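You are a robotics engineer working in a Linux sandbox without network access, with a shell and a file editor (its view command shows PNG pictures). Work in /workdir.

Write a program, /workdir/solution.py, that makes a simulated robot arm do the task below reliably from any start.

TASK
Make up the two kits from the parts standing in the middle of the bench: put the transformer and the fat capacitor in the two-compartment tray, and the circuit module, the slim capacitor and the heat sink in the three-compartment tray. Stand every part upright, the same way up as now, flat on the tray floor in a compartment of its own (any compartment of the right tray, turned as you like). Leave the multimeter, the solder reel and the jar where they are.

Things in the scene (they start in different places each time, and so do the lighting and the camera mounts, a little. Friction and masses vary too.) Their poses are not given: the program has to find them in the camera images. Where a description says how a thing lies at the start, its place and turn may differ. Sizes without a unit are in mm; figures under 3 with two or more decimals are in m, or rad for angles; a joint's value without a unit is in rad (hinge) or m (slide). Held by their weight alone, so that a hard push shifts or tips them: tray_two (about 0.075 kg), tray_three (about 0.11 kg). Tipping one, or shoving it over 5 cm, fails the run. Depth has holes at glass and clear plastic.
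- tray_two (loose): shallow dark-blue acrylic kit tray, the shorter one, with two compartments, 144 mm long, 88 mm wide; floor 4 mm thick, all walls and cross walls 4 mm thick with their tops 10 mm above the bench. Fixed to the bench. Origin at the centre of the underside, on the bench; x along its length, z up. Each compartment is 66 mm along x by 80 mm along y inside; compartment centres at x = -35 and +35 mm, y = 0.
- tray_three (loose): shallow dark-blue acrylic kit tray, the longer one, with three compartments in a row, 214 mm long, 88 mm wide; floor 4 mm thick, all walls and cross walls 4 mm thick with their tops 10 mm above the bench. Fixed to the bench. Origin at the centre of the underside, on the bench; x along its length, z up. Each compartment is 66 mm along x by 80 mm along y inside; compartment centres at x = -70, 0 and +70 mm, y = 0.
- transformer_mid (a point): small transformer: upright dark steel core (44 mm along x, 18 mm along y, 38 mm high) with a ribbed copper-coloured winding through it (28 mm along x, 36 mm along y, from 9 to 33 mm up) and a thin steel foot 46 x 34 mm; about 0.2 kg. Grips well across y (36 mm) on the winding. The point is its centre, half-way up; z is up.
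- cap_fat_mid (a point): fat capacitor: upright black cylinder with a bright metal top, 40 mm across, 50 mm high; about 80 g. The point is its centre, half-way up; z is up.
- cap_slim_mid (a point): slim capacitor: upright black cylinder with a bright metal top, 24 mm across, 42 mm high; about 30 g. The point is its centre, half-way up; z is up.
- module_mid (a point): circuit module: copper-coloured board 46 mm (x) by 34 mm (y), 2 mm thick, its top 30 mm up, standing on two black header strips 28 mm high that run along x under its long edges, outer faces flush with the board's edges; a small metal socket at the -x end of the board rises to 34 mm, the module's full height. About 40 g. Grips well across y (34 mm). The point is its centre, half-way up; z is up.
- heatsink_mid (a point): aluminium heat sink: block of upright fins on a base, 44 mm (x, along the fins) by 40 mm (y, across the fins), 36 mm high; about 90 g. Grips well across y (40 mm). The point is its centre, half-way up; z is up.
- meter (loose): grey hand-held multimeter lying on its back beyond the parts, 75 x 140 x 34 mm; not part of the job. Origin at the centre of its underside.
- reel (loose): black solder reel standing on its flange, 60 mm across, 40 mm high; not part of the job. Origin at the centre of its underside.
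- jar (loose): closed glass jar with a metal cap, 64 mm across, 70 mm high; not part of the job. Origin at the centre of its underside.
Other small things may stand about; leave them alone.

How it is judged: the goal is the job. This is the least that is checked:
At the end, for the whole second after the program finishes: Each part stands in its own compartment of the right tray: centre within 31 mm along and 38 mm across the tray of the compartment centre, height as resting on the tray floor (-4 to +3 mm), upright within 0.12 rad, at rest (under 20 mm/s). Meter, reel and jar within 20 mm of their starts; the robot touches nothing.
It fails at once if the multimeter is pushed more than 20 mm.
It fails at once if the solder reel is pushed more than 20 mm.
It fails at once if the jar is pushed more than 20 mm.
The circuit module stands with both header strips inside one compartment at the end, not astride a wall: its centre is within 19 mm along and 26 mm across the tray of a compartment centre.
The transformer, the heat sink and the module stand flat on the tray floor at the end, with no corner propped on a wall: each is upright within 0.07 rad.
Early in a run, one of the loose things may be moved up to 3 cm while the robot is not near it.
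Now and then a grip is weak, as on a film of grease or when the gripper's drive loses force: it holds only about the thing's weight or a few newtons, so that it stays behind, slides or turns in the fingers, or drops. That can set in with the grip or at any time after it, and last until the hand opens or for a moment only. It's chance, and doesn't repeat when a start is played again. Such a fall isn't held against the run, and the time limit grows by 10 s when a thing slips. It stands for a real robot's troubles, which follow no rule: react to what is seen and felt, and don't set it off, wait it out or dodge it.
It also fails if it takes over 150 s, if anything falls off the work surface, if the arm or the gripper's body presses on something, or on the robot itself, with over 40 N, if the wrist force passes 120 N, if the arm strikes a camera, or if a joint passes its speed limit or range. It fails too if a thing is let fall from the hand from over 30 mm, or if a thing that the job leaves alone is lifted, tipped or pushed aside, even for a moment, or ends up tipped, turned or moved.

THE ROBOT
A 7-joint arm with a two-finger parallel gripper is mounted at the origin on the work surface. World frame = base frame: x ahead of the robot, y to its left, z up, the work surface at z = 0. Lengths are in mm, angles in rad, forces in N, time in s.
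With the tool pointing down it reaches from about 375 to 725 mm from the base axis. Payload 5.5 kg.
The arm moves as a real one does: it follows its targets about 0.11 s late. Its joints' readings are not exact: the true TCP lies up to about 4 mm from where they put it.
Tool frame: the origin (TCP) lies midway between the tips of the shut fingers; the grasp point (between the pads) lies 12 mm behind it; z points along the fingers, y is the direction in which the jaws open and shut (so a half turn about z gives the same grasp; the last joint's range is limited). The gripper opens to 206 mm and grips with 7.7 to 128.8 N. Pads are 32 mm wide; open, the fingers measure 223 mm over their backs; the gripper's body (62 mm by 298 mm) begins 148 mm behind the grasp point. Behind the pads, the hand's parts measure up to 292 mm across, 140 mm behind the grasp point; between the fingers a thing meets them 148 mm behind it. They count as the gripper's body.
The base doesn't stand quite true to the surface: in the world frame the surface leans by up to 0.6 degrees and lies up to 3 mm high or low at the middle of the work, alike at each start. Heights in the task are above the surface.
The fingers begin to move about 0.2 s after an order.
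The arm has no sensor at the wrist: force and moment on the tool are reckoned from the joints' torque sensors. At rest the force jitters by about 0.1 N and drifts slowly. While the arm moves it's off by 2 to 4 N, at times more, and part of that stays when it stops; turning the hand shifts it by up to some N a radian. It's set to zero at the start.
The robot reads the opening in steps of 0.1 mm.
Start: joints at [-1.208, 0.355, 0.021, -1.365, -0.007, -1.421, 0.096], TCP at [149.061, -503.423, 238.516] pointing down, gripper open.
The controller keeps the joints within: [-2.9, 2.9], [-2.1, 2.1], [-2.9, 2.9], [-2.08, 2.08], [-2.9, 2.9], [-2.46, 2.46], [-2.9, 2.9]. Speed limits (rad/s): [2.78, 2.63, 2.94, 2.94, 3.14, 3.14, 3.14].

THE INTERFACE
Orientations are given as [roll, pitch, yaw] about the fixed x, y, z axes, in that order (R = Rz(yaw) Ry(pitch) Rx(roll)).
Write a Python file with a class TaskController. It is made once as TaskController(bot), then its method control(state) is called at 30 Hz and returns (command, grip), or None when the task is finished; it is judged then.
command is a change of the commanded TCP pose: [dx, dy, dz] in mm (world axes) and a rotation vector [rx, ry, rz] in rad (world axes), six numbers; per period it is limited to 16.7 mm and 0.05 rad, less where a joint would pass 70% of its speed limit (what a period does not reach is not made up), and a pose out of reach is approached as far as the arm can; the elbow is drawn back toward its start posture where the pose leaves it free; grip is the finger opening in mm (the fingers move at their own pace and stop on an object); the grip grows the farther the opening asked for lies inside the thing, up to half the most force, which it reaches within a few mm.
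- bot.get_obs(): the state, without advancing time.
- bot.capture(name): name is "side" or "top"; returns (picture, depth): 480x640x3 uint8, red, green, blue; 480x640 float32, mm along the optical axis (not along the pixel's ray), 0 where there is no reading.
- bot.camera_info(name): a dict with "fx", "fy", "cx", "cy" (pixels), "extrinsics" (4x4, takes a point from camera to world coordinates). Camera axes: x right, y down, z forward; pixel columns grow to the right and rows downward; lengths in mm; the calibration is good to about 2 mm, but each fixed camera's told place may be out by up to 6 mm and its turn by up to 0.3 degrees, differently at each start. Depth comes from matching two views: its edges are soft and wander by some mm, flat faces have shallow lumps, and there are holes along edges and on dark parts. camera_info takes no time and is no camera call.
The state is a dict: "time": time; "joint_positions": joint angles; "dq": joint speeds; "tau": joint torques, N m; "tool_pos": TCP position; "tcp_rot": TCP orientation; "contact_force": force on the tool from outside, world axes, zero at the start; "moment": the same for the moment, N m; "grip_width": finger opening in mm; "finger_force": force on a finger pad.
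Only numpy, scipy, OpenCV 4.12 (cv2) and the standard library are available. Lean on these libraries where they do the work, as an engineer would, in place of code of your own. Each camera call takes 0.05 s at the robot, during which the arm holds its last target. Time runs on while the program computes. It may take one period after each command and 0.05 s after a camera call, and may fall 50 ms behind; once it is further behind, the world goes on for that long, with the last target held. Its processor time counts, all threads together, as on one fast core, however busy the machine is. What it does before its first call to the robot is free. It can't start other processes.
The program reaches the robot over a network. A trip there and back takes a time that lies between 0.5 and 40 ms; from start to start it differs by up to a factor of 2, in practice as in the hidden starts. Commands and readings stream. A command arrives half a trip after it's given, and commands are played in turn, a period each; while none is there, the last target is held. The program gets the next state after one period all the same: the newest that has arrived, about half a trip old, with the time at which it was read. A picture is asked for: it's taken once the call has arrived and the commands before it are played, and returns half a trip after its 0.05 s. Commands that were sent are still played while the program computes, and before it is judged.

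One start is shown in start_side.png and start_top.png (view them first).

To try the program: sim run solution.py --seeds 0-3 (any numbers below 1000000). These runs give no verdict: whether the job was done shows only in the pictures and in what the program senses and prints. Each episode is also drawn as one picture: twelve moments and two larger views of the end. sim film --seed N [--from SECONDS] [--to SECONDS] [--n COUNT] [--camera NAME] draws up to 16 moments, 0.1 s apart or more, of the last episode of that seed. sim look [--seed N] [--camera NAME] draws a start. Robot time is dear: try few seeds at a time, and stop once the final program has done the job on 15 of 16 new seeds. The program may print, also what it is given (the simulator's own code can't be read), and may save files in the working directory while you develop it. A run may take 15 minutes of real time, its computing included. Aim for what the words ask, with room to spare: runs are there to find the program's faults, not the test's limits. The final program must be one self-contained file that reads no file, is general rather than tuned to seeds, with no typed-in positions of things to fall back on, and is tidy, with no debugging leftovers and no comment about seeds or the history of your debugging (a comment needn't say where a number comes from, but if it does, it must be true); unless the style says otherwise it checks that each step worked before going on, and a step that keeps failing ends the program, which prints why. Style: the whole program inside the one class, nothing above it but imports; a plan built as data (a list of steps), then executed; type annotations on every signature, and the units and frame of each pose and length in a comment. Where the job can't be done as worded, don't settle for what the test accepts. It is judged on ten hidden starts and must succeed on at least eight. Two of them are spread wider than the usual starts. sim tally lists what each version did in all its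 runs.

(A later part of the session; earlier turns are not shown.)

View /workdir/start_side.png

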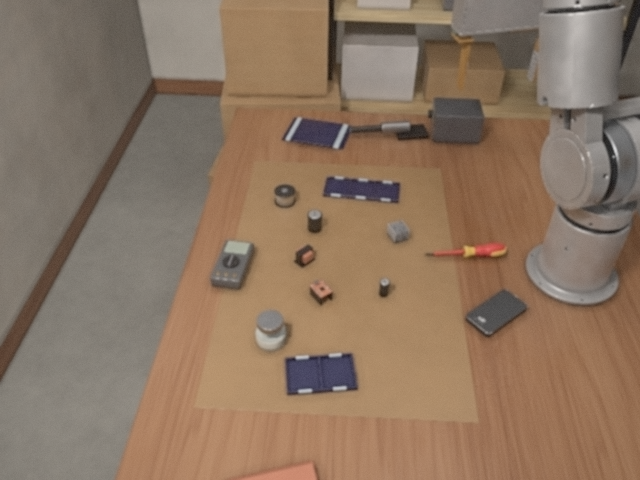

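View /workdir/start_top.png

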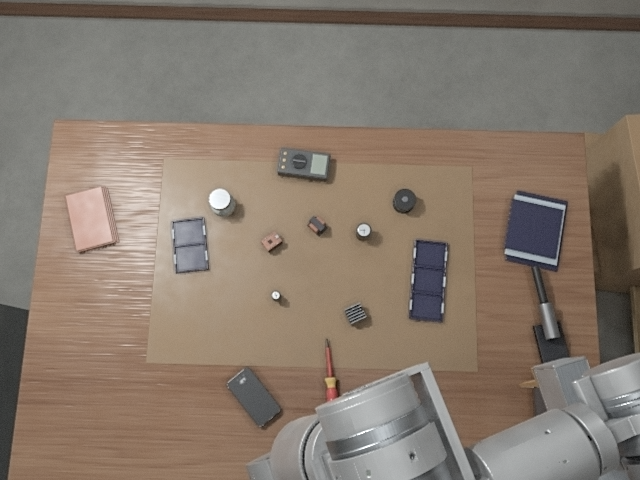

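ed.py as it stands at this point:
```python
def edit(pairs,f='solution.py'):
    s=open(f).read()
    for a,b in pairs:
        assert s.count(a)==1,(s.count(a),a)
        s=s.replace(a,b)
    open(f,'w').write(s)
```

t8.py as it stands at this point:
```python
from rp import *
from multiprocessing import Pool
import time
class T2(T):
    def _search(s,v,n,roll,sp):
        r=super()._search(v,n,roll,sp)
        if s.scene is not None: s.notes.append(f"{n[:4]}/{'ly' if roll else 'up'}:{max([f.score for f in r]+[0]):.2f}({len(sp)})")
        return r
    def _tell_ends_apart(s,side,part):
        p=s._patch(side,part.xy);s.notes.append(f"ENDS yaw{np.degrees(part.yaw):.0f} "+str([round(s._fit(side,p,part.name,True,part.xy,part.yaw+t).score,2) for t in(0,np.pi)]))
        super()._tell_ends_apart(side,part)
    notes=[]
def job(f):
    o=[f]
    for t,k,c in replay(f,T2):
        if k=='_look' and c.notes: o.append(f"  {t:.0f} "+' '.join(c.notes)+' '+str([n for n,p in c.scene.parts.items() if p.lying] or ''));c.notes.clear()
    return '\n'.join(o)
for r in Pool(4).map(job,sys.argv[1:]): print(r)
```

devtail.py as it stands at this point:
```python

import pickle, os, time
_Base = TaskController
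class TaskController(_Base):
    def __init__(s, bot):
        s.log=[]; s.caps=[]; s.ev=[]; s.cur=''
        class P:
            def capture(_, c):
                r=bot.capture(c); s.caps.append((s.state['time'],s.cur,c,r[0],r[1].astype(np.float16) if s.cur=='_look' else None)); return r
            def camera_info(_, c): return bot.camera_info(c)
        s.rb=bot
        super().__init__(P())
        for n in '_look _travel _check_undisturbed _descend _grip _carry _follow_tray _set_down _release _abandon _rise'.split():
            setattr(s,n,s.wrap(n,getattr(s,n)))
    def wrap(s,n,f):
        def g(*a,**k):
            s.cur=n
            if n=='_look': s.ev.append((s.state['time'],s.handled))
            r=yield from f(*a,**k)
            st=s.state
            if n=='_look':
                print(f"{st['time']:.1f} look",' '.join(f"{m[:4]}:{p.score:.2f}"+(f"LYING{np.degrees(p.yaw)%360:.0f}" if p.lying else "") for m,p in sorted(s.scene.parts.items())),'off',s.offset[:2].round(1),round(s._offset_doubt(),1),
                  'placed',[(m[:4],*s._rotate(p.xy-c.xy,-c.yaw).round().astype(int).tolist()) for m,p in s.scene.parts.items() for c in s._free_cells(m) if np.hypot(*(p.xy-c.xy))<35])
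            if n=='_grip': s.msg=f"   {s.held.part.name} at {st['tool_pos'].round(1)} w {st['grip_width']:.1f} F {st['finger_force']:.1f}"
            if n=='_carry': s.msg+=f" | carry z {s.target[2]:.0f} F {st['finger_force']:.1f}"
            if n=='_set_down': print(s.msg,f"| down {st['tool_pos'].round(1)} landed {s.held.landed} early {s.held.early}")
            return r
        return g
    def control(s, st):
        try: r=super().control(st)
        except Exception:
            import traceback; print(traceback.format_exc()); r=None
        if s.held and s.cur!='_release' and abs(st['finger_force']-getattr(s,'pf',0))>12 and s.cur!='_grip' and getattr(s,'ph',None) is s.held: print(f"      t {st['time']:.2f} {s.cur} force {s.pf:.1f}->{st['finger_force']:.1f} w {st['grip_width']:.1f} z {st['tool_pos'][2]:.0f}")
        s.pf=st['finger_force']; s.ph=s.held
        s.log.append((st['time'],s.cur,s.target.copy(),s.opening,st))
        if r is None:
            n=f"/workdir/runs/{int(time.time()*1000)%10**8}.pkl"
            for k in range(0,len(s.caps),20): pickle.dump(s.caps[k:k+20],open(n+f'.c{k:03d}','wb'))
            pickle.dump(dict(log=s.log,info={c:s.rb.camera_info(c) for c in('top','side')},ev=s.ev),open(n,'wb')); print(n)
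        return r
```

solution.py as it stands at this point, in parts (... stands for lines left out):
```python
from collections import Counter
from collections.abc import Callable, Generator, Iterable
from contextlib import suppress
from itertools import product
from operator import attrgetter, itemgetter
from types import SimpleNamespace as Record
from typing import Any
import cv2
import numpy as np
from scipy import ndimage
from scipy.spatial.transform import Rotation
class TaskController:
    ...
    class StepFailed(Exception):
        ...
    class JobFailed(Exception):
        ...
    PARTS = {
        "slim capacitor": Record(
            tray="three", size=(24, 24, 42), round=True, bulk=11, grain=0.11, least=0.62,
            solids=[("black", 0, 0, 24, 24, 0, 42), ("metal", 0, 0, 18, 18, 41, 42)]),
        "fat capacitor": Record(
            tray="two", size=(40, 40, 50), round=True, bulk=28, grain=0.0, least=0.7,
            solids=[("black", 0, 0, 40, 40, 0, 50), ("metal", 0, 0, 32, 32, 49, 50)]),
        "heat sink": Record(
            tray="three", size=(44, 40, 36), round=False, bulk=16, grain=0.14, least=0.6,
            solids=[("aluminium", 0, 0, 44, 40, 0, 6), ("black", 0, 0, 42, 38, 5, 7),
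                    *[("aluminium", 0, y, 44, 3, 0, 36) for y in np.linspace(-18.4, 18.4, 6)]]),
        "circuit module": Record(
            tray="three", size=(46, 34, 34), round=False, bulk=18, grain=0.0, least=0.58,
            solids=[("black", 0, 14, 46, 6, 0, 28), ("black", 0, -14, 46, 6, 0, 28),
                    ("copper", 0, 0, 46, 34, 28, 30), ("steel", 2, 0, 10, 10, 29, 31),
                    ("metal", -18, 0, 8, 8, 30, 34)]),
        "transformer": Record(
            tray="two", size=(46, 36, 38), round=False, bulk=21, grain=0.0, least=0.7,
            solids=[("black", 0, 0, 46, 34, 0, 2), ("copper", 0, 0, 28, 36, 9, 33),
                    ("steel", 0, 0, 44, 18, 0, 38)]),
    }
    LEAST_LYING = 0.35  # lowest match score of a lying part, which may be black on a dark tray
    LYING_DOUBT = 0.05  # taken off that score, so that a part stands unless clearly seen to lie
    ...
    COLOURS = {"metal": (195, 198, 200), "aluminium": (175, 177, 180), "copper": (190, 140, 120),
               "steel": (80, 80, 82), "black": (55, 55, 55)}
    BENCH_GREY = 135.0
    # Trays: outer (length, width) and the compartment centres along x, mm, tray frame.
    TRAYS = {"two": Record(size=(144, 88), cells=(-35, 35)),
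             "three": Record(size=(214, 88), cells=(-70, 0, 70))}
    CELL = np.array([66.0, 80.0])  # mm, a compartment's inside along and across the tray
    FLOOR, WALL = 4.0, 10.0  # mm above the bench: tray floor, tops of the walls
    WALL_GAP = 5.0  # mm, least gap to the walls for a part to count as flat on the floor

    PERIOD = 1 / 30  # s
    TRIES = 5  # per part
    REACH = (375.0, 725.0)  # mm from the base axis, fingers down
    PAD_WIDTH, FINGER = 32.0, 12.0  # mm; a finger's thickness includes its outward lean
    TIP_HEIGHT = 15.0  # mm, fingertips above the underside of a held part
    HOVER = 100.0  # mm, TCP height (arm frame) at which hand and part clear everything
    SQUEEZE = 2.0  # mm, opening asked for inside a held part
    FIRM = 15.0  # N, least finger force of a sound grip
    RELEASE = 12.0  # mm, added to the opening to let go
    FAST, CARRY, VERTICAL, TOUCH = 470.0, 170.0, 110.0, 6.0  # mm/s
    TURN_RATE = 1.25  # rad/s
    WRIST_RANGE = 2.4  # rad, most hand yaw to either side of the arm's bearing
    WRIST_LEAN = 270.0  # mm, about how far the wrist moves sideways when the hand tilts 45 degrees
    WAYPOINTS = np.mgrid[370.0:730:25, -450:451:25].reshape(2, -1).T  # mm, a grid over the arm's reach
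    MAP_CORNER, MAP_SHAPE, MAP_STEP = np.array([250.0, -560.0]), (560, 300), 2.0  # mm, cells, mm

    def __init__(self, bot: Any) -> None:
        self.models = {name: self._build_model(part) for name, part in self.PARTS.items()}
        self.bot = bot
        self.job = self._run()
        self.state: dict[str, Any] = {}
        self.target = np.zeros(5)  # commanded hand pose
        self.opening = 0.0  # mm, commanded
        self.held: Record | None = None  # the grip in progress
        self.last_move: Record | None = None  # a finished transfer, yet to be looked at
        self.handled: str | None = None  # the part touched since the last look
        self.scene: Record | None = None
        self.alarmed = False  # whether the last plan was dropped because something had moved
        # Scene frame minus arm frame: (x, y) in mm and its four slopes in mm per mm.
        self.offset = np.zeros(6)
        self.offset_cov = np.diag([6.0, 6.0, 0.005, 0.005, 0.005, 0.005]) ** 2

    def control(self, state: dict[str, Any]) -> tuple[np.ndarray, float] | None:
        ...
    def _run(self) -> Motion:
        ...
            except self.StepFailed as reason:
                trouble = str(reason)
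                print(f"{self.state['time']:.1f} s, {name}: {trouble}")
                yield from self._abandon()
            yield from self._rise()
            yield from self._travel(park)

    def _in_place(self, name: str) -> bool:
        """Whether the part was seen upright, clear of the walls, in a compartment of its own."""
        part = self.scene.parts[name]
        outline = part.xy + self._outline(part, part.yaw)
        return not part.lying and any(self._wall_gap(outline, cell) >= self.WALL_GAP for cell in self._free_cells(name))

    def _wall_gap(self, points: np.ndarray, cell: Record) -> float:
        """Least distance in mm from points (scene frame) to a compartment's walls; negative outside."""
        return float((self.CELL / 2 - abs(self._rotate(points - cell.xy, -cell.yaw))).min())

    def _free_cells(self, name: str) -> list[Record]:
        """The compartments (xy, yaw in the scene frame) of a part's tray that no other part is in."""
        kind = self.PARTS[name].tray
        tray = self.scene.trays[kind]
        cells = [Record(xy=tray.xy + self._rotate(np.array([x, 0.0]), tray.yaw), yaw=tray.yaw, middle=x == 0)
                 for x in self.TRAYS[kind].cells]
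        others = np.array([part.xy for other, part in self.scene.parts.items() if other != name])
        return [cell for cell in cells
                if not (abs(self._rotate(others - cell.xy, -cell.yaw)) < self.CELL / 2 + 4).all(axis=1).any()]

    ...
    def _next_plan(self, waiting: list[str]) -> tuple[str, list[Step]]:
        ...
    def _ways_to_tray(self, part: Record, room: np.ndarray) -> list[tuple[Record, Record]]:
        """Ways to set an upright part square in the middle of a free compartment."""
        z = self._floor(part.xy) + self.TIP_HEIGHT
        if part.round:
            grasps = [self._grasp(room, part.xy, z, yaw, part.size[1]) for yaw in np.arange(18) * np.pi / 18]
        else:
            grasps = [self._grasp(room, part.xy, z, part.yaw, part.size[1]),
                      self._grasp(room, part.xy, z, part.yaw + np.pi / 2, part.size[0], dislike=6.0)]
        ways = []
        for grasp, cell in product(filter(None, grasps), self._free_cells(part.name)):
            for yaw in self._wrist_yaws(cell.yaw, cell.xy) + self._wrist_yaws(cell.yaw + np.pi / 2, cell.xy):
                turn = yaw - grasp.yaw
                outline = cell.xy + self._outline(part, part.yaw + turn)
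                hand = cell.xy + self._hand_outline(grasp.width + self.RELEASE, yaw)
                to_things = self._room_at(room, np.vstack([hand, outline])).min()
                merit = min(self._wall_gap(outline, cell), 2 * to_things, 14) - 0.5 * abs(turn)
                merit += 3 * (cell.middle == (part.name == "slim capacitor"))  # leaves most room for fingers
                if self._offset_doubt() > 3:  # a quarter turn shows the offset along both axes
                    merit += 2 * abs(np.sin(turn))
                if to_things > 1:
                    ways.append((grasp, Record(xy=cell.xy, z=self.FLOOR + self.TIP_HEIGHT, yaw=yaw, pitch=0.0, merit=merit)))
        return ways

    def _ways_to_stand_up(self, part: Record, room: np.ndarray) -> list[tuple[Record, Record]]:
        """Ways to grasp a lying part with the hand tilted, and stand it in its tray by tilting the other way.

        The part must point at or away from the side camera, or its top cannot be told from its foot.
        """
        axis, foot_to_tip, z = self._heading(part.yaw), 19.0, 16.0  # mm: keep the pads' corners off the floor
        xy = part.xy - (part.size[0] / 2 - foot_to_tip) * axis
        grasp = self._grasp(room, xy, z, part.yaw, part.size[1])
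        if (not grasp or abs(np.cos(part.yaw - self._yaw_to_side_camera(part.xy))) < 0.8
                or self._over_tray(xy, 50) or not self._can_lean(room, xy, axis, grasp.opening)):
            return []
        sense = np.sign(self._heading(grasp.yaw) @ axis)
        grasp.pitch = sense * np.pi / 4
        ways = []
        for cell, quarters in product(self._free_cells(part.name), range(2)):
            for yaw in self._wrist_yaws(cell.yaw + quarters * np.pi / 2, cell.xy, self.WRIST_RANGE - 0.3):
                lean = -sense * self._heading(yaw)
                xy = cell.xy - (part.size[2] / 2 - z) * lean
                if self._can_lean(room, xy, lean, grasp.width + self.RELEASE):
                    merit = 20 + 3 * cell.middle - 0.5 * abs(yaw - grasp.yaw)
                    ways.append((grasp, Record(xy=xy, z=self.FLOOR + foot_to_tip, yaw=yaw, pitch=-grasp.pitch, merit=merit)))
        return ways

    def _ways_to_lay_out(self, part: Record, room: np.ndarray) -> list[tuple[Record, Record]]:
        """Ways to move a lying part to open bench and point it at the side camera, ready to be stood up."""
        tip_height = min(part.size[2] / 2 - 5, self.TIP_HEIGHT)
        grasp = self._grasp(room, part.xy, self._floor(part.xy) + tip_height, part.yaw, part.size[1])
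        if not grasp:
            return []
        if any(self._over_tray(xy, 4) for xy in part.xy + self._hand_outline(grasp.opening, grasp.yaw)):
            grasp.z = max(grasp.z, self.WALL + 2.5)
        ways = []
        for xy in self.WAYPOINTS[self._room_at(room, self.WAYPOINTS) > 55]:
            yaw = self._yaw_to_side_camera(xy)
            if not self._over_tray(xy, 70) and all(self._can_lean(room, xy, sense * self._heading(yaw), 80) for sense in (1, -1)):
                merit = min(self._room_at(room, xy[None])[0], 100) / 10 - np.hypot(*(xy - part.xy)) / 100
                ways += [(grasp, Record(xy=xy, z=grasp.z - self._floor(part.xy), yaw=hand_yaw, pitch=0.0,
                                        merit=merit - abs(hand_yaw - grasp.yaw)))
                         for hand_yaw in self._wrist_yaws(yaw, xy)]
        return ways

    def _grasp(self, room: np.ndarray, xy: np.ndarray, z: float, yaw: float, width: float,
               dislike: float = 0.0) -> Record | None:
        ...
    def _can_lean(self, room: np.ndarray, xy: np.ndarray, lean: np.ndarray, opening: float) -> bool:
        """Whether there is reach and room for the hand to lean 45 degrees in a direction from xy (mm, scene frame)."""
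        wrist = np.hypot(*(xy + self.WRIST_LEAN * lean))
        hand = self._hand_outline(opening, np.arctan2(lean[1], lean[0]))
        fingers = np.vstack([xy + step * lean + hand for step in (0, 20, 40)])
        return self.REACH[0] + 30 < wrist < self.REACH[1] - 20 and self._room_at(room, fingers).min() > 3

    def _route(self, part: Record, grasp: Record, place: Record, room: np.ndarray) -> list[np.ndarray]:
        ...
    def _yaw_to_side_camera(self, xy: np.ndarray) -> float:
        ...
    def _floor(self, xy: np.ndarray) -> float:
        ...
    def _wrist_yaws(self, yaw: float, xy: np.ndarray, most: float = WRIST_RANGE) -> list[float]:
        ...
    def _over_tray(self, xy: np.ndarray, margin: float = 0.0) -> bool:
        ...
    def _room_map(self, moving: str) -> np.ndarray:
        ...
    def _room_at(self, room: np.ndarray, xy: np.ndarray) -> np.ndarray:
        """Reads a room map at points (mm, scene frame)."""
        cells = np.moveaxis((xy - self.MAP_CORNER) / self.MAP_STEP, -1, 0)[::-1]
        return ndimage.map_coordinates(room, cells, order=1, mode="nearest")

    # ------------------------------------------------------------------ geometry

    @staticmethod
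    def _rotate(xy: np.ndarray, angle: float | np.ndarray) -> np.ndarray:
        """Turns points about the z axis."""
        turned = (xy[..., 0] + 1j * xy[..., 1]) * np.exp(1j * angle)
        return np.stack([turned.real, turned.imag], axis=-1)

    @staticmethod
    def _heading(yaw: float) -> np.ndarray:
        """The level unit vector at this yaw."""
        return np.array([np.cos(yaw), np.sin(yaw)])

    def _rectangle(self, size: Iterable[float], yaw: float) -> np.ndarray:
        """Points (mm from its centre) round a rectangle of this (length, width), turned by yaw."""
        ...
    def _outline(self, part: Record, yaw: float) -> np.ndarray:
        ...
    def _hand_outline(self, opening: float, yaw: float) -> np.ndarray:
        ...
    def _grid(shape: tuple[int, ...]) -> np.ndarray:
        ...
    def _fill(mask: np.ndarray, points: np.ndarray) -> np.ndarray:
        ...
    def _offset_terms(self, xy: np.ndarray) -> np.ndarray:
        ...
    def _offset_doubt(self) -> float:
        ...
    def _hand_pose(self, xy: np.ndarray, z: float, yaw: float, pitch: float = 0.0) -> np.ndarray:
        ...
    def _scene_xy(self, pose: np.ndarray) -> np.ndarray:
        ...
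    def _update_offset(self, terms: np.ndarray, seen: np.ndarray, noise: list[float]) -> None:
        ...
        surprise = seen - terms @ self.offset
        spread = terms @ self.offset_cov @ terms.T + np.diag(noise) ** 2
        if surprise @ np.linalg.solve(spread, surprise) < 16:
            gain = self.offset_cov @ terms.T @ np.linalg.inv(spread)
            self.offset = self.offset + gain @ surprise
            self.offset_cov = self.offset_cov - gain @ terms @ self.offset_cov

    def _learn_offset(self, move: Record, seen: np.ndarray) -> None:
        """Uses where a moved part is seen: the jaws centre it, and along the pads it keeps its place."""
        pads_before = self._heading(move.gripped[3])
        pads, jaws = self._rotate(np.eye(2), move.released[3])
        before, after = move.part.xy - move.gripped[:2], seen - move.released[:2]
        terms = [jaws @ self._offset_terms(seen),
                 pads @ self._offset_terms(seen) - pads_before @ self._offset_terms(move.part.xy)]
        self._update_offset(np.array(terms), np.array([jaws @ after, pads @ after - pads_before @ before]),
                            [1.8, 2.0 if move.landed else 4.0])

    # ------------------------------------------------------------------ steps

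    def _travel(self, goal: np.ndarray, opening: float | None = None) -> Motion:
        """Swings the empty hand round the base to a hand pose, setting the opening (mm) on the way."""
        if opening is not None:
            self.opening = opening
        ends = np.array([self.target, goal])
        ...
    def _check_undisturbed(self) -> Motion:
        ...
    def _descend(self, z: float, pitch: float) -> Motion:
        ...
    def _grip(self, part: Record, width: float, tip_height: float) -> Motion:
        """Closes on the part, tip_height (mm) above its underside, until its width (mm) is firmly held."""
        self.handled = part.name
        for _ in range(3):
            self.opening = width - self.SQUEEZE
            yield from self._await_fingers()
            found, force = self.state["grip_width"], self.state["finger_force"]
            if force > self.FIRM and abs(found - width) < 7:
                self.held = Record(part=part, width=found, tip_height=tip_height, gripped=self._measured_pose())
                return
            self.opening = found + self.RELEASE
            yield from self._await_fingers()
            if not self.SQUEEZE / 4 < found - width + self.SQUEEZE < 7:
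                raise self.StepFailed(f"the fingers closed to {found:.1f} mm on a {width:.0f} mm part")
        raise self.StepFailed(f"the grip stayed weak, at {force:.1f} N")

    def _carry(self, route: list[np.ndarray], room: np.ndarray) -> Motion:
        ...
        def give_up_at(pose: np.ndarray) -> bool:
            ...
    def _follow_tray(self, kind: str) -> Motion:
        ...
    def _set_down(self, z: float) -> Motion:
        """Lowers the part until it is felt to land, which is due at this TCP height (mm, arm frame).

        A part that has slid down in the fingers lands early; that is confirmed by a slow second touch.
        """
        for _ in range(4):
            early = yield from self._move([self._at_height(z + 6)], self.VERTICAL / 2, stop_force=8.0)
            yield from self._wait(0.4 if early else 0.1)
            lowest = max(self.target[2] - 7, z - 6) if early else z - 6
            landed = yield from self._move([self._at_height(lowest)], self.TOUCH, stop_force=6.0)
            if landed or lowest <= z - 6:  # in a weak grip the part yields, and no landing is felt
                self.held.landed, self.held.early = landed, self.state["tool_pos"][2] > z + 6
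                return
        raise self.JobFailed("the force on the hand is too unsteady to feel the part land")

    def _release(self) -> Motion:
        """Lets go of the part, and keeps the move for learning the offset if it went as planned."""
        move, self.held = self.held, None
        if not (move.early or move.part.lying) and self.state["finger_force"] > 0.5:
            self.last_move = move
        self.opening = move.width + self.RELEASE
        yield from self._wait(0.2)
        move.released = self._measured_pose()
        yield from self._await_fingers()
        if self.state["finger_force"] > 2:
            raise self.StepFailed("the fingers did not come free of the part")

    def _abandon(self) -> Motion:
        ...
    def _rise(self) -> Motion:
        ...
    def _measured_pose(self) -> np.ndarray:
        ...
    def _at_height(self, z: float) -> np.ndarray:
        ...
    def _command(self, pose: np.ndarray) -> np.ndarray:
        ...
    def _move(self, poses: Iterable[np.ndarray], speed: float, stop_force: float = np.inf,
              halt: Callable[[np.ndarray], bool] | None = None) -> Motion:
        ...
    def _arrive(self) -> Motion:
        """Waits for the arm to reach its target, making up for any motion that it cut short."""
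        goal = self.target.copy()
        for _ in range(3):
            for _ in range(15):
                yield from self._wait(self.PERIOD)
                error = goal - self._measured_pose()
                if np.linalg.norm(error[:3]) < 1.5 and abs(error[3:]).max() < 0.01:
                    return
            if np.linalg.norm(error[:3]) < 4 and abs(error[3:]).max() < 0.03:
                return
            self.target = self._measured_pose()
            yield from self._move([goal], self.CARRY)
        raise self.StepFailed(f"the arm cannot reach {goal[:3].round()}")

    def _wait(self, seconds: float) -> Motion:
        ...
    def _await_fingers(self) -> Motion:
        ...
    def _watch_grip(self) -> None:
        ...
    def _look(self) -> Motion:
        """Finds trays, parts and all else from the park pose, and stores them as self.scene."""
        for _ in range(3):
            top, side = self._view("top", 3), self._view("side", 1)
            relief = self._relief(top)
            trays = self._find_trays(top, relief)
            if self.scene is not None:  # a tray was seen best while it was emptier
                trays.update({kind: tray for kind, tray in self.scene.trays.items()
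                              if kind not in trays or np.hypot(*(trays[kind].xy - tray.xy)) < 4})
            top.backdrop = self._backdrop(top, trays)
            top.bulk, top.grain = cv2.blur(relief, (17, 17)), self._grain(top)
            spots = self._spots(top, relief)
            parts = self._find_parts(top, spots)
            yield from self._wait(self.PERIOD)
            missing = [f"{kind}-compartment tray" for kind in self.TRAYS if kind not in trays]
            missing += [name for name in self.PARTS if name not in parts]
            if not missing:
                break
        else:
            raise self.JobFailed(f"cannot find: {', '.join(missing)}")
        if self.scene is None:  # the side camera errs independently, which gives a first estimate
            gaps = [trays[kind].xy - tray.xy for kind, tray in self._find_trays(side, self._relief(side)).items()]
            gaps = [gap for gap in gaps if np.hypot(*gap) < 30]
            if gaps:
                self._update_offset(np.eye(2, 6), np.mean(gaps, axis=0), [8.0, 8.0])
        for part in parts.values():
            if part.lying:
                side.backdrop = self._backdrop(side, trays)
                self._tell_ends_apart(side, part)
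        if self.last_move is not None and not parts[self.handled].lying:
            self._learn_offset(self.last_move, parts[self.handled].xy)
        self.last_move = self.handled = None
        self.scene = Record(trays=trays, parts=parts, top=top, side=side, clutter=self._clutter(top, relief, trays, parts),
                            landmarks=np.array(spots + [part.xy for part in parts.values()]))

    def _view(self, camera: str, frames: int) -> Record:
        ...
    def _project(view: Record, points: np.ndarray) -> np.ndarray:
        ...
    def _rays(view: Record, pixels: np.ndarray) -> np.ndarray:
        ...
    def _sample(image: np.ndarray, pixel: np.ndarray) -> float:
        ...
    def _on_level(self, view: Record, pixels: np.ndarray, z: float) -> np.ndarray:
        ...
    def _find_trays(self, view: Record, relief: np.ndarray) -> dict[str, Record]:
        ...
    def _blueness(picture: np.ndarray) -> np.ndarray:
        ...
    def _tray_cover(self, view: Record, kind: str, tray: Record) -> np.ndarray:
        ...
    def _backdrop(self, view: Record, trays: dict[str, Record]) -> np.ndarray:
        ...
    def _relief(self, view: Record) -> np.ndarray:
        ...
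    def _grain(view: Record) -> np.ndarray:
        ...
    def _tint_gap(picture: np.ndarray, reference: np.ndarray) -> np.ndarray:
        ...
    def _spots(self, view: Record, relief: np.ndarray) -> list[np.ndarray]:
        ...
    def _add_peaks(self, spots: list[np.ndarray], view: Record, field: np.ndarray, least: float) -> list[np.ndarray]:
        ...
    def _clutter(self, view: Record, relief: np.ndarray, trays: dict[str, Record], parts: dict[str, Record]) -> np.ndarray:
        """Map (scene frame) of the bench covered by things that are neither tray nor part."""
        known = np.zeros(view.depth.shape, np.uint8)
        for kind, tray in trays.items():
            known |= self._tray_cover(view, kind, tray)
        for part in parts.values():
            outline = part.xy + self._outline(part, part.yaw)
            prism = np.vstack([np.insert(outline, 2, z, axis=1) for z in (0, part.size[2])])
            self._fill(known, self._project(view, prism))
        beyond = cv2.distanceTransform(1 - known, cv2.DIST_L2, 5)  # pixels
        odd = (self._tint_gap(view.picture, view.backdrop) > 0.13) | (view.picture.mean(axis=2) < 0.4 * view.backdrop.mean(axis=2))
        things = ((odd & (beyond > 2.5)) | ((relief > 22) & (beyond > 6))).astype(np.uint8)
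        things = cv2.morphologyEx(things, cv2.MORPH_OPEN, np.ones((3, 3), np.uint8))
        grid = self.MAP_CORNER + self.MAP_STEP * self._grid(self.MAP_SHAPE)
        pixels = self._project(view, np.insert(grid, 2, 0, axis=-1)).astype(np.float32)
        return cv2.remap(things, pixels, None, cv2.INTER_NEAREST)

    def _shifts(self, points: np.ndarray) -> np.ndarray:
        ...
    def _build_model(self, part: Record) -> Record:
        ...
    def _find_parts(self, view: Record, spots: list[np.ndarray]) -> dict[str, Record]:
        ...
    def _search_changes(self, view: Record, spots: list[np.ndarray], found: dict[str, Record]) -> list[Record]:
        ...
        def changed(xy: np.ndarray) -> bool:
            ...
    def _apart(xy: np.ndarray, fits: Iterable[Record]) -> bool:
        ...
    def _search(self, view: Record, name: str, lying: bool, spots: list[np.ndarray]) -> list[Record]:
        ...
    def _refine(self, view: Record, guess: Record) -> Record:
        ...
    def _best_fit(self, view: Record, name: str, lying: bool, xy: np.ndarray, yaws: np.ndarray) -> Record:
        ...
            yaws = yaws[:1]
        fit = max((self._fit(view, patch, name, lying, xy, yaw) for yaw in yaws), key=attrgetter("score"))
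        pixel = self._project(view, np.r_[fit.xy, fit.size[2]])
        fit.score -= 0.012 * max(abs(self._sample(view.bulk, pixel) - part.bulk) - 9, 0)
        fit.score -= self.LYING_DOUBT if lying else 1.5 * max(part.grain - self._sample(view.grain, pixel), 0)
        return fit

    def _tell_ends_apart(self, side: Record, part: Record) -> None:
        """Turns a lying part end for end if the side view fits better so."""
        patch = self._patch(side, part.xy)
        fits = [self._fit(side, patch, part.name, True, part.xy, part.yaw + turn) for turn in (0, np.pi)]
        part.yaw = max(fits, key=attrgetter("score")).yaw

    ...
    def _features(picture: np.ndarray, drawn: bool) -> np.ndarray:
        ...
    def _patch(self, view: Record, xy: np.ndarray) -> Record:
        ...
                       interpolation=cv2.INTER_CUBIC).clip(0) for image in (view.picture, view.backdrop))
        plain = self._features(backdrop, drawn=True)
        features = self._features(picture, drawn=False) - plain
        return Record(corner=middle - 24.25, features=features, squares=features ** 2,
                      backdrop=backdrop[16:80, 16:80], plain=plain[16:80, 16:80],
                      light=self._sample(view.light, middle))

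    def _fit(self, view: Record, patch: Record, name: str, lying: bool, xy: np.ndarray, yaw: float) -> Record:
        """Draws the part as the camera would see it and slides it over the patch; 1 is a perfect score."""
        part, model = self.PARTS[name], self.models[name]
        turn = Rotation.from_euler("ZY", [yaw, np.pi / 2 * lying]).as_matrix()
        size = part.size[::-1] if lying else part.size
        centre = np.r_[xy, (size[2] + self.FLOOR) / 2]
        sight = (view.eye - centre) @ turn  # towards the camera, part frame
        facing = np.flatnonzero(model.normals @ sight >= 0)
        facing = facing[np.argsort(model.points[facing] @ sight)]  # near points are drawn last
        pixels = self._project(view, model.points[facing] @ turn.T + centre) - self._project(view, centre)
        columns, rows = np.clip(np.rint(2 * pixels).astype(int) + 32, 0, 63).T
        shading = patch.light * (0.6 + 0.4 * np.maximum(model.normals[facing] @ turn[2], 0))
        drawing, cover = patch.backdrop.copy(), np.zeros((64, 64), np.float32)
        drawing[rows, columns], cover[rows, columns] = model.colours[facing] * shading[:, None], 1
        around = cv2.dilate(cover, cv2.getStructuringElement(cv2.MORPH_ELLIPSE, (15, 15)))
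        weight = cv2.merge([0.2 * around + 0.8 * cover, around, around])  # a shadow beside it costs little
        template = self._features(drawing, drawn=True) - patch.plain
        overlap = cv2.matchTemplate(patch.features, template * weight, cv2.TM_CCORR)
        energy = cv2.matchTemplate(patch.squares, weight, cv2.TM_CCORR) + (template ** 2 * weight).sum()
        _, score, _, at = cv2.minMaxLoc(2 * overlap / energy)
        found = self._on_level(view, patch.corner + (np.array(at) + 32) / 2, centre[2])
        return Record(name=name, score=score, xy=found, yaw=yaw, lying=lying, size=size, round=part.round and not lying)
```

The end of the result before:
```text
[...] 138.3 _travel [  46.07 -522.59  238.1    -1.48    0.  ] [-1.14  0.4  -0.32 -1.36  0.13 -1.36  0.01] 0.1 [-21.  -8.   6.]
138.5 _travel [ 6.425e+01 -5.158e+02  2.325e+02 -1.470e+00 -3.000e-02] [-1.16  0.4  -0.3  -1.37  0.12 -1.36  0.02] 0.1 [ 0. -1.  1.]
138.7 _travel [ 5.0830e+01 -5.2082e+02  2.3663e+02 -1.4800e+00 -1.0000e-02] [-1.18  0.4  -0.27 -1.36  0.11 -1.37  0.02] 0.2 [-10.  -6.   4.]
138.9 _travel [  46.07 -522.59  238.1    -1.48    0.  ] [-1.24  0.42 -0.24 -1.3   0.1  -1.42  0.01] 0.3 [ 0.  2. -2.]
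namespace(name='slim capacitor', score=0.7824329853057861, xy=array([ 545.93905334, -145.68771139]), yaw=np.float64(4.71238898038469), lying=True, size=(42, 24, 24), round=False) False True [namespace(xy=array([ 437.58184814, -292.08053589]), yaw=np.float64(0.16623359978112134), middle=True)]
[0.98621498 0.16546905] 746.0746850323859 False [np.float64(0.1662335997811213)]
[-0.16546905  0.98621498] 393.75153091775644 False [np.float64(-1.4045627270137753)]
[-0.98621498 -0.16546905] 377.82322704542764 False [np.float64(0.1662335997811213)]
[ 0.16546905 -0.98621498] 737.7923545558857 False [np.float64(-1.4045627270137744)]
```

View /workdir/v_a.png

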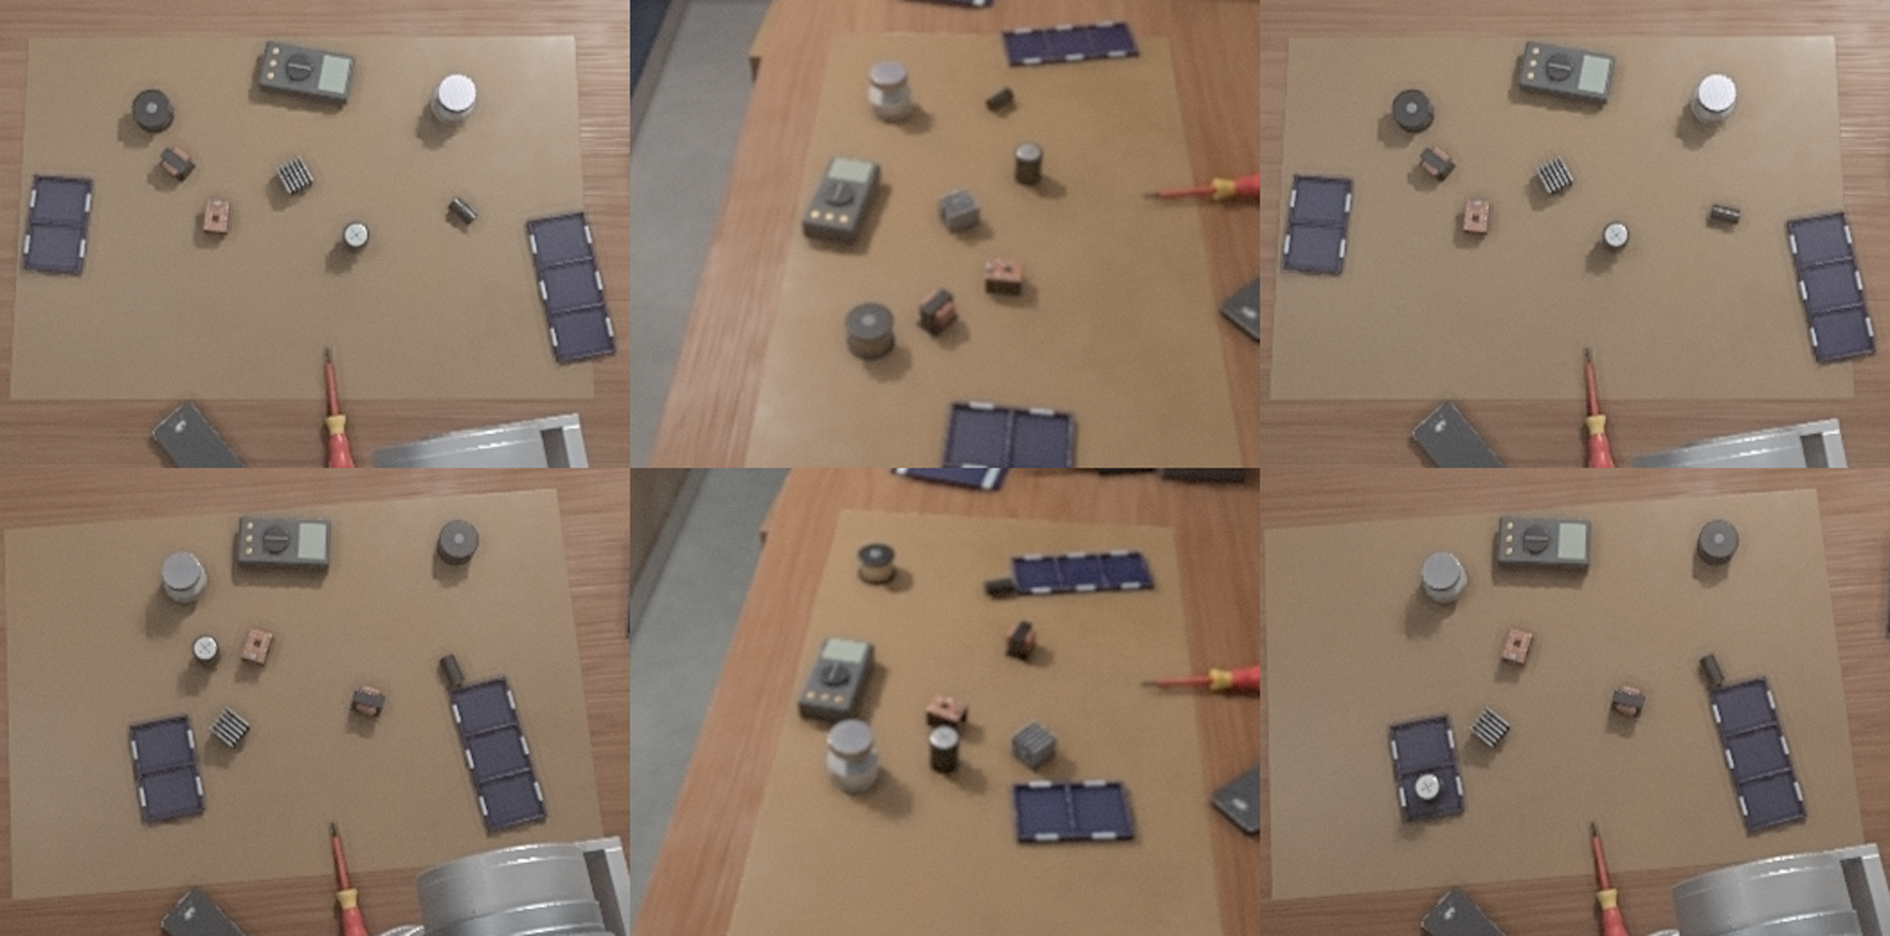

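```bash
cd /workdir; python3 - <<'E'
from ed import edit
def section(start,end,new):
    s=open('solution.py').read();a=s.index(start);b=s.index(end,a) if end else len(s)
    open('solution.py','w').write(s[:a]+new+s[b:])
section("    def _in_place","    def _free_cells",'''    def _in_place(self, name: str) -> bool:
        """Whether the part was seen upright, clear of the walls, in a compartment of its own."""
        part = self.scene.parts[name]
        outline = part.xy + self._outline(part, part.yaw)
        least = self.SEATED_GAP if name in self.seated else self.WALL_GAP
        return not part.lying and any(self._wall_gaps(outline, cell.xy, cell.yaw).min() >= least
                                      for cell in self._free_cells(name))

    def _wall_gaps(self, points: np.ndarray, centre: np.ndarray, yaw: float) -> np.ndarray:
        """Gaps in mm, along and across the tray, from points (scene frame) to a compartment's walls."""
        return self.CELL / 2 - abs(self._rotate(points - centre, -yaw)).max(axis=0)

''')
section("        ways = []\n        for grasp, cell in product","    def _ways_to_stand_up",'''        ways = []
        for grasp, cell, quarters in product(filter(None, grasps), self._free_cells(part.name), range(2)):
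            for yaw in self._wrist_yaws(cell.yaw + quarters * np.pi / 2, cell.xy):
                outline = cell.xy + self._outline(part, part.yaw + yaw - grasp.yaw)
                hand = cell.xy + self._hand_outline(grasp.width + self.RELEASE, yaw)
                to_things = self._room_at(room, np.vstack([hand, outline])).min()
                terms = self._placing_terms(part.xy, grasp.yaw, cell.xy, yaw)
                doubts = np.sqrt(np.diag(terms @ self.offset_cov @ terms.T))  # mm, along pads and jaws
                to_walls = (self._wall_gaps(outline, cell.xy, cell.yaw) - 2 * np.roll(doubts, quarters)).min()
                merit = min(to_walls, 2 * to_things, 10) - 0.5 * abs(yaw - grasp.yaw)
                merit += 0.4 * min(doubts[0], 6) * (to_walls > 10)  # where it is safe, learn the most
                merit += 3 * (cell.middle == (part.name == "slim capacitor"))  # leaves most room for fingers
                if to_things > 1:
                    place = Record(xy=cell.xy, z=self.FLOOR + self.TIP_HEIGHT, yaw=yaw, pitch=0.0, merit=merit)
                    ways.append((grasp, place))
        return ways

''')
section("        for cell, quarters in product(self._free_cells(part.name), range(2)):\n            for yaw in self._wrist_yaws(cell.yaw + quarters * np.pi / 2, cell.xy, self.W","    def _ways_to_lay_out",'''        for cell, angle in product(self._free_cells(part.name), np.arange(12) * np.pi / 12):
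            for yaw in self._wrist_yaws(angle, cell.xy, self.WRIST_RANGE - 0.3):
                lean = -sense * self._heading(yaw)
                xy = cell.xy - (part.size[2] / 2 - z) * lean
                if self._can_lean(room, xy, lean, grasp.width + self.RELEASE):
                    strain = abs(np.hypot(*(xy + self.WRIST_LEAN * lean)) - np.mean(self.LEAN_REACH)) / 50
                    merit = 20 + 3 * cell.middle - 0.5 * abs(yaw - grasp.yaw) - strain
                    place = Record(xy=xy, z=self.FLOOR + foot_to_tip, yaw=yaw, pitch=-grasp.pitch, merit=merit)
                    ways.append((grasp, place))
        return ways

''')
section("    def _learn_offset","    # ------------------------------------------------------------------ steps",'''    def _placing_terms(self, start: np.ndarray, start_yaw: float, end: np.ndarray, end_yaw: float) -> np.ndarray:
        """The 2 x 6 matrix that takes the offset to a moved part's seen error along pads and jaws.

        The jaws centre the part, but along the pads it keeps the error with which it was gripped.
        start and end are in mm, scene frame; the yaws are the hand's.
        """
        terms = self._rotate(np.eye(2), end_yaw) @ self._offset_terms(end)
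        terms[0] -= self._heading(start_yaw) @ self._offset_terms(start)
        return terms

    def _learn_offset(self, move: Record, seen: np.ndarray) -> None:
        """Refines the offset from where (mm, scene frame) a part is seen after being set down."""
        error = self._rotate(seen - move.released[:2], -move.released[3])
        error[0] -= self._heading(move.gripped[3]) @ (move.part.xy - move.gripped[:2])
        terms = self._placing_terms(move.part.xy, move.gripped[3], seen, move.released[3])
        self._update_offset(terms, error, [2.0 if move.landed else 4.0, 1.8])

''')
section("    def _tell_ends_apart","    @staticmethod\n    def _features",'''    def _settle_posture(self, top: Record, side: Record, part: Record) -> Record:
        """Decides from both cameras whether a capacitor stands or lies, and which end is its top."""
        standing = self._best_fit(top, part.name, False, part.xy, np.zeros(1))
        lying = self._refine(top, self._best_fit(top, part.name, True, part.xy, np.arange(24) * np.pi / 12))
        reversed_ = Record(**{**vars(lying), "yaw": lying.yaw + np.pi})
        fits = [standing, lying, reversed_]
        totals = [fit.score + self._fit(side, self._patch(side, fit.xy), fit.name, fit.lying, fit.xy, fit.yaw).score
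                  for fit in fits]
        return fits[int(np.argmax(totals))]

''')
edit([
('''    WALL_GAP = 5.0  # mm, least gap to the walls for a part to count as flat on the floor
''','''    # Least seen gap to the walls, mm. A part propped on a wall leans away from it and can seem
    # 7 mm clear, so the smaller gap holds only for one that was felt to land at floor level.
    WALL_GAP, SEATED_GAP = 8.0, 2.5
'''),
('''        self.scene: Record | None = None
''','''        self.seated: set[str] = set()  # parts last felt to land at the level that was due
        self.scene: Record | None = None
'''),
('''        self.handled = part.name
''','''        self.handled = part.name
        self.seated.discard(part.name)
'''),
('''                self.held.landed, self.held.early = landed, self.state["tool_pos"][2] > z + 6
''','''                self.held.landed, self.held.above = landed, self.state["tool_pos"][2] - z
'''),
('''        if not (move.early or move.part.lying) and self.state["finger_force"] > 0.5:
            self.last_move = move
''','''        if move.above < 6 and not move.part.lying and self.state["finger_force"] > 0.5:
            self.last_move = move
        if move.landed and move.above < 2.5:
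            self.seated.add(move.part.name)
'''),
('''        for part in parts.values():
            if part.lying:
                side.backdrop = self._backdrop(side, trays)
                self._tell_ends_apart(side, part)
''','''        for name, part in parts.items():
            if part.lying or (name == self.handled and part.round and name not in self.seated):
                side.backdrop = self._backdrop(side, trays)
                parts[name] = self._settle_posture(top, side, part)
'''),
('''    WAYPOINTS =''','''    LEAN_REACH = (500.0, 760.0)  # mm from the base axis, where the wrist may then be
    WAYPOINTS ='''),
('self.REACH[0] + 30 < wrist < self.REACH[1] - 20','self.LEAN_REACH[0] < wrist < self.LEAN_REACH[1]'),
('''min(self._room_at(room, xy[None])[0], 100) / 10 - np''','''6 + min(self._room_at(room, xy[None])[0], 100) / 10 - np'''),
('np.linalg.norm(error[:3]) < 4 and','np.linalg.norm(error[:3]) < 5 and'),
('merit = 20 + 3 * cell.middle','merit = 18 + 3 * cell.middle'),
('''    def _fit(self, view: Record, patch''','''    def _fit(self, view: Record, patch'''),
])
edit([("early {s.held.early}","above {s.held.above:.1f}")],'devtail.py')
s=open('t8.py').read()
a=s.index("    def _tell");b=s.index("    notes=[]")
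open('t8.py','w').write(s[:a]+'''    def _fit(s,view,*a):
        r=super()._fit(view,*a)
        if view.camera=='side': s.notes.append(f"S{'ly' if r.lying else 'up'}{r.score:.2f}")
        return r
    def _best_fit(s,*a):
        return super()._best_fit(*a)
'''+s[b:])
E
OMP_NUM_THREADS=1 OPENBLAS_NUM_THREADS=1 python3 t8.py old/*.pkl runs/*.pkl | grep -E "Sup|FAIL|pkl" | grep -B1 -E "Sup|FAIL" | grep -v '^--'
```

```text
old/18955997.pkl
  18 slim/up:0.84(16) slim/ly:0.76(16) Sup0.48 Sly0.52 Sly0.51 
  36 fat /up:0.87(4) fat /ly:0.34(4) Sup0.72 Sly0.49 Sly0.49 
old/18968727.pkl
  26 slim/up:0.83(3) slim/ly:0.58(3) Sup0.82 Sly0.64 Sly0.65 
  41 fat /up:0.91(5) fat /ly:0.37(5) Sup0.84 Sly0.66 Sly0.72 
old/18968842.pkl
  18 slim/up:0.73(8) slim/ly:0.76(8) Sup0.77 Sly0.48 Sly0.62 
  35 fat /up:0.85(6) fat /ly:0.33(6) Sup0.81 Sly0.41 Sly0.35 
old/18974858.pkl
  19 slim/up:0.86(5) slim/ly:0.73(5) Sup0.84 Sly0.47 Sly0.49 
  35 fat /up:0.88(6) fat /ly:0.25(6) Sup0.87 Sly0.65 Sly0.65 
old/19038800.pkl
  25 slim/up:0.83(3) slim/ly:0.47(3) Sup0.77 Sly0.58 Sly0.58 
  39 fat /up:0.90(5) fat /ly:0.33(5) Sup0.66 Sly0.46 Sly0.44 
old/19060132.pkl
  19 slim/up:0.75(3) slim/ly:0.38(3) Sup0.43 Sly0.17 Sly0.18 
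  36 fat /up:0.84(5) fat /ly:0.65(5) Sup0.59 Sly0.06 Sly0.04 
old/19078726.pkl
  28 slim/up:0.84(3) slim/ly:0.42(3) Sup0.70 Sly0.38 Sly0.38 
  45 fat /up:0.90(4) fat /ly:0.26(4) Sup0.72 Sly0.37 Sly0.38 
old/19081710.pkl
  26 slim/up:0.84(4) slim/ly:0.53(4) Sup0.69 Sly0.34 Sly0.34 
  44 fat /up:0.90(4) fat /ly:0.39(4) Sup0.55 Sly0.26 Sly0.31 
old/19241769.pkl
  21 fat /up:0.90(5) fat /ly:0.23(5) Sup0.80 Sly0.42 Sly0.38 
old/19259780.pkl
  18 fat /up:0.87(5) fat /ly:0.63(5) Sup0.73 Sly0.49 Sly0.43 
old/19283568.pkl
  35 fat /up:0.87(5) fat /ly:0.19(5) Sup0.81 Sly0.17 Sly0.26 
old/19716527.pkl
  12 slim/up:0.67(6) slim/ly:0.89(6) Sup0.70 Sly0.77 Sly0.84 ['slim capacitor']
  22 Sup0.73 Sly0.83 Sly0.87 ['slim capacitor']
  31 Sup0.73 Sly0.84 Sly0.87 ['slim capacitor']
  40 Sup0.72 Sly0.84 Sly0.87 ['slim capacitor']
  49 Sup0.71 Sly0.84 Sly0.87 ['slim capacitor']
old/19718878.pkl
  14 slim/up:0.71(7) slim/ly:0.79(7) Sup0.68 Sly0.76 Sly0.79 ['slim capacitor']
  24 Sup0.68 Sly0.80 Sly0.78 ['slim capacitor']
  33 Sup0.68 Sly0.79 Sly0.80 ['slim capacitor']
  42 Sup0.67 Sly0.79 Sly0.79 ['slim capacitor']
  52 Sup0.68 Sly0.79 Sly0.80 ['slim capacitor']
old/19719601.pkl
  12 slim/up:0.63(17) slim/ly:0.92(17) Sup0.71 Sly0.81 Sly0.81 ['slim capacitor']
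  23 Sup0.72 Sly0.87 Sly0.87 ['slim capacitor']
  33 Sup0.73 Sly0.89 Sly0.88 ['slim capacitor']
  44 Sup0.73 Sly0.88 Sly0.89 ['slim capacitor']
  54 Sup0.73 Sly0.89 Sly0.89 ['slim capacitor']
old/19762568.pkl
  13 slim/up:0.91(8) slim/ly:0.64(8) fat /up:0.87(8) fat /ly:0.66(8) Sup0.70 Sly0.49 Sly0.48 
  29 slim/up:0.81(3) slim/ly:0.60(3) Sup0.58 Sly0.31 Sly0.32 
  43 fat /up:0.92(4) fat /ly:0.48(4) Sup0.45 Sly0.14 Sly0.18 
runs/20152930.pkl
  13 slim/up:0.69(6) slim/ly:0.89(6) Sup0.73 Sly0.73 Sly0.83 ['slim capacitor']
  33 slim/up:0.87(3) slim/ly:0.48(3) Sup0.79 Sly0.62 Sly0.67 
  51 fat /up:0.87(4) fat /ly:0.61(4) Sup0.72 Sly0.51 Sly0.42 
runs/20189834.pkl
  13 slim/up:0.89(16) slim/ly:0.52(16) Sup0.75 Sly0.52 Sly0.50 
  30 slim/up:0.79(3) slim/ly:0.30(3) Sup0.78 Sly0.60 Sly0.60 
  48 fat /up:0.76(3) fat /ly:0.20(3) Sup0.83 Sly0.24 Sly0.25 
  58 fat /up:0.75(3) fat /ly:0.20(3) Sup0.82 Sly0.22 Sly0.40 
  71 fat /up:0.76(5) fat /ly:0.29(5) Sup0.83 Sly0.33 Sly0.46 
runs/20195328.pkl
  14 slim/up:0.78(8) slim/ly:0.74(8) Sup0.66 Sly0.75 Sly0.68 ['slim capacitor']
  24 Sup0.68 Sly0.63 Sly0.74 ['slim capacitor']
  33 slim/up:0.66(2) slim/ly:0.82(2) Sup0.63 Sly0.74 Sly0.62 ['slim capacitor']
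  51 fat /up:0.84(5) fat /ly:0.49(5) Sup0.63 Sly0.74 Sly0.62 Sup0.84 Sly0.15 Sly0.16 ['slim capacitor']
  68 circ/up:0.91(6) Sup0.62 Sly0.74 Sly0.62 ['slim capacitor']
  86 tran/up:0.86(7) Sup0.63 Sly0.74 Sly0.63 ['slim capacitor']
  104 heat/up:0.77(6) Sup0.62 Sly0.73 Sly0.61 ['slim capacitor']
  118 slim/up:0.65(3) slim/ly:0.80(3) Sup0.65 Sly0.72 Sly0.62 ['slim capacitor']
  139 slim/up:0.82(3) slim/ly:0.53(3) Sup0.45 Sly0.25 Sly0.25 
runs/20207225.pkl
  13 fat /up:0.88(8) fat /ly:0.67(8) slim/up:0.64(8) slim/ly:0.82(8) Sup0.75 Sly0.90 Sly0.89 ['slim capacitor']
  30 fat /up:0.87(5) fat /ly:0.48(5) Sup0.75 Sly0.90 Sly0.89 Sup0.84 Sly0.27 Sly0.27 ['slim capacitor']
  47 circ/up:0.91(5) Sup0.74 Sly0.88 Sly0.89 ['slim capacitor']
  66 tran/up:0.90(5) Sup0.74 Sly0.89 Sly0.88 ['slim capacitor']
  83 heat/up:0.78(5) Sup0.74 Sly0.88 Sly0.89 ['slim capacitor']
  99 slim/up:0.69(3) slim/ly:0.78(3) Sup0.74 Sly0.80 Sly0.67 ['slim capacitor']
  112 slim/up:0.74(7) slim/ly:0.77(7) Sup0.74 Sly0.81 Sly0.66 ['slim capacitor']
  125 slim/up:0.69(2) slim/ly:0.78(2) Sup0.74 Sly0.80 Sly0.66 ['slim capacitor']
  138 slim/up:0.75(3) slim/ly:0.76(3) Sup0.73 Sly0.81 Sly0.65 ['slim capacitor']
```

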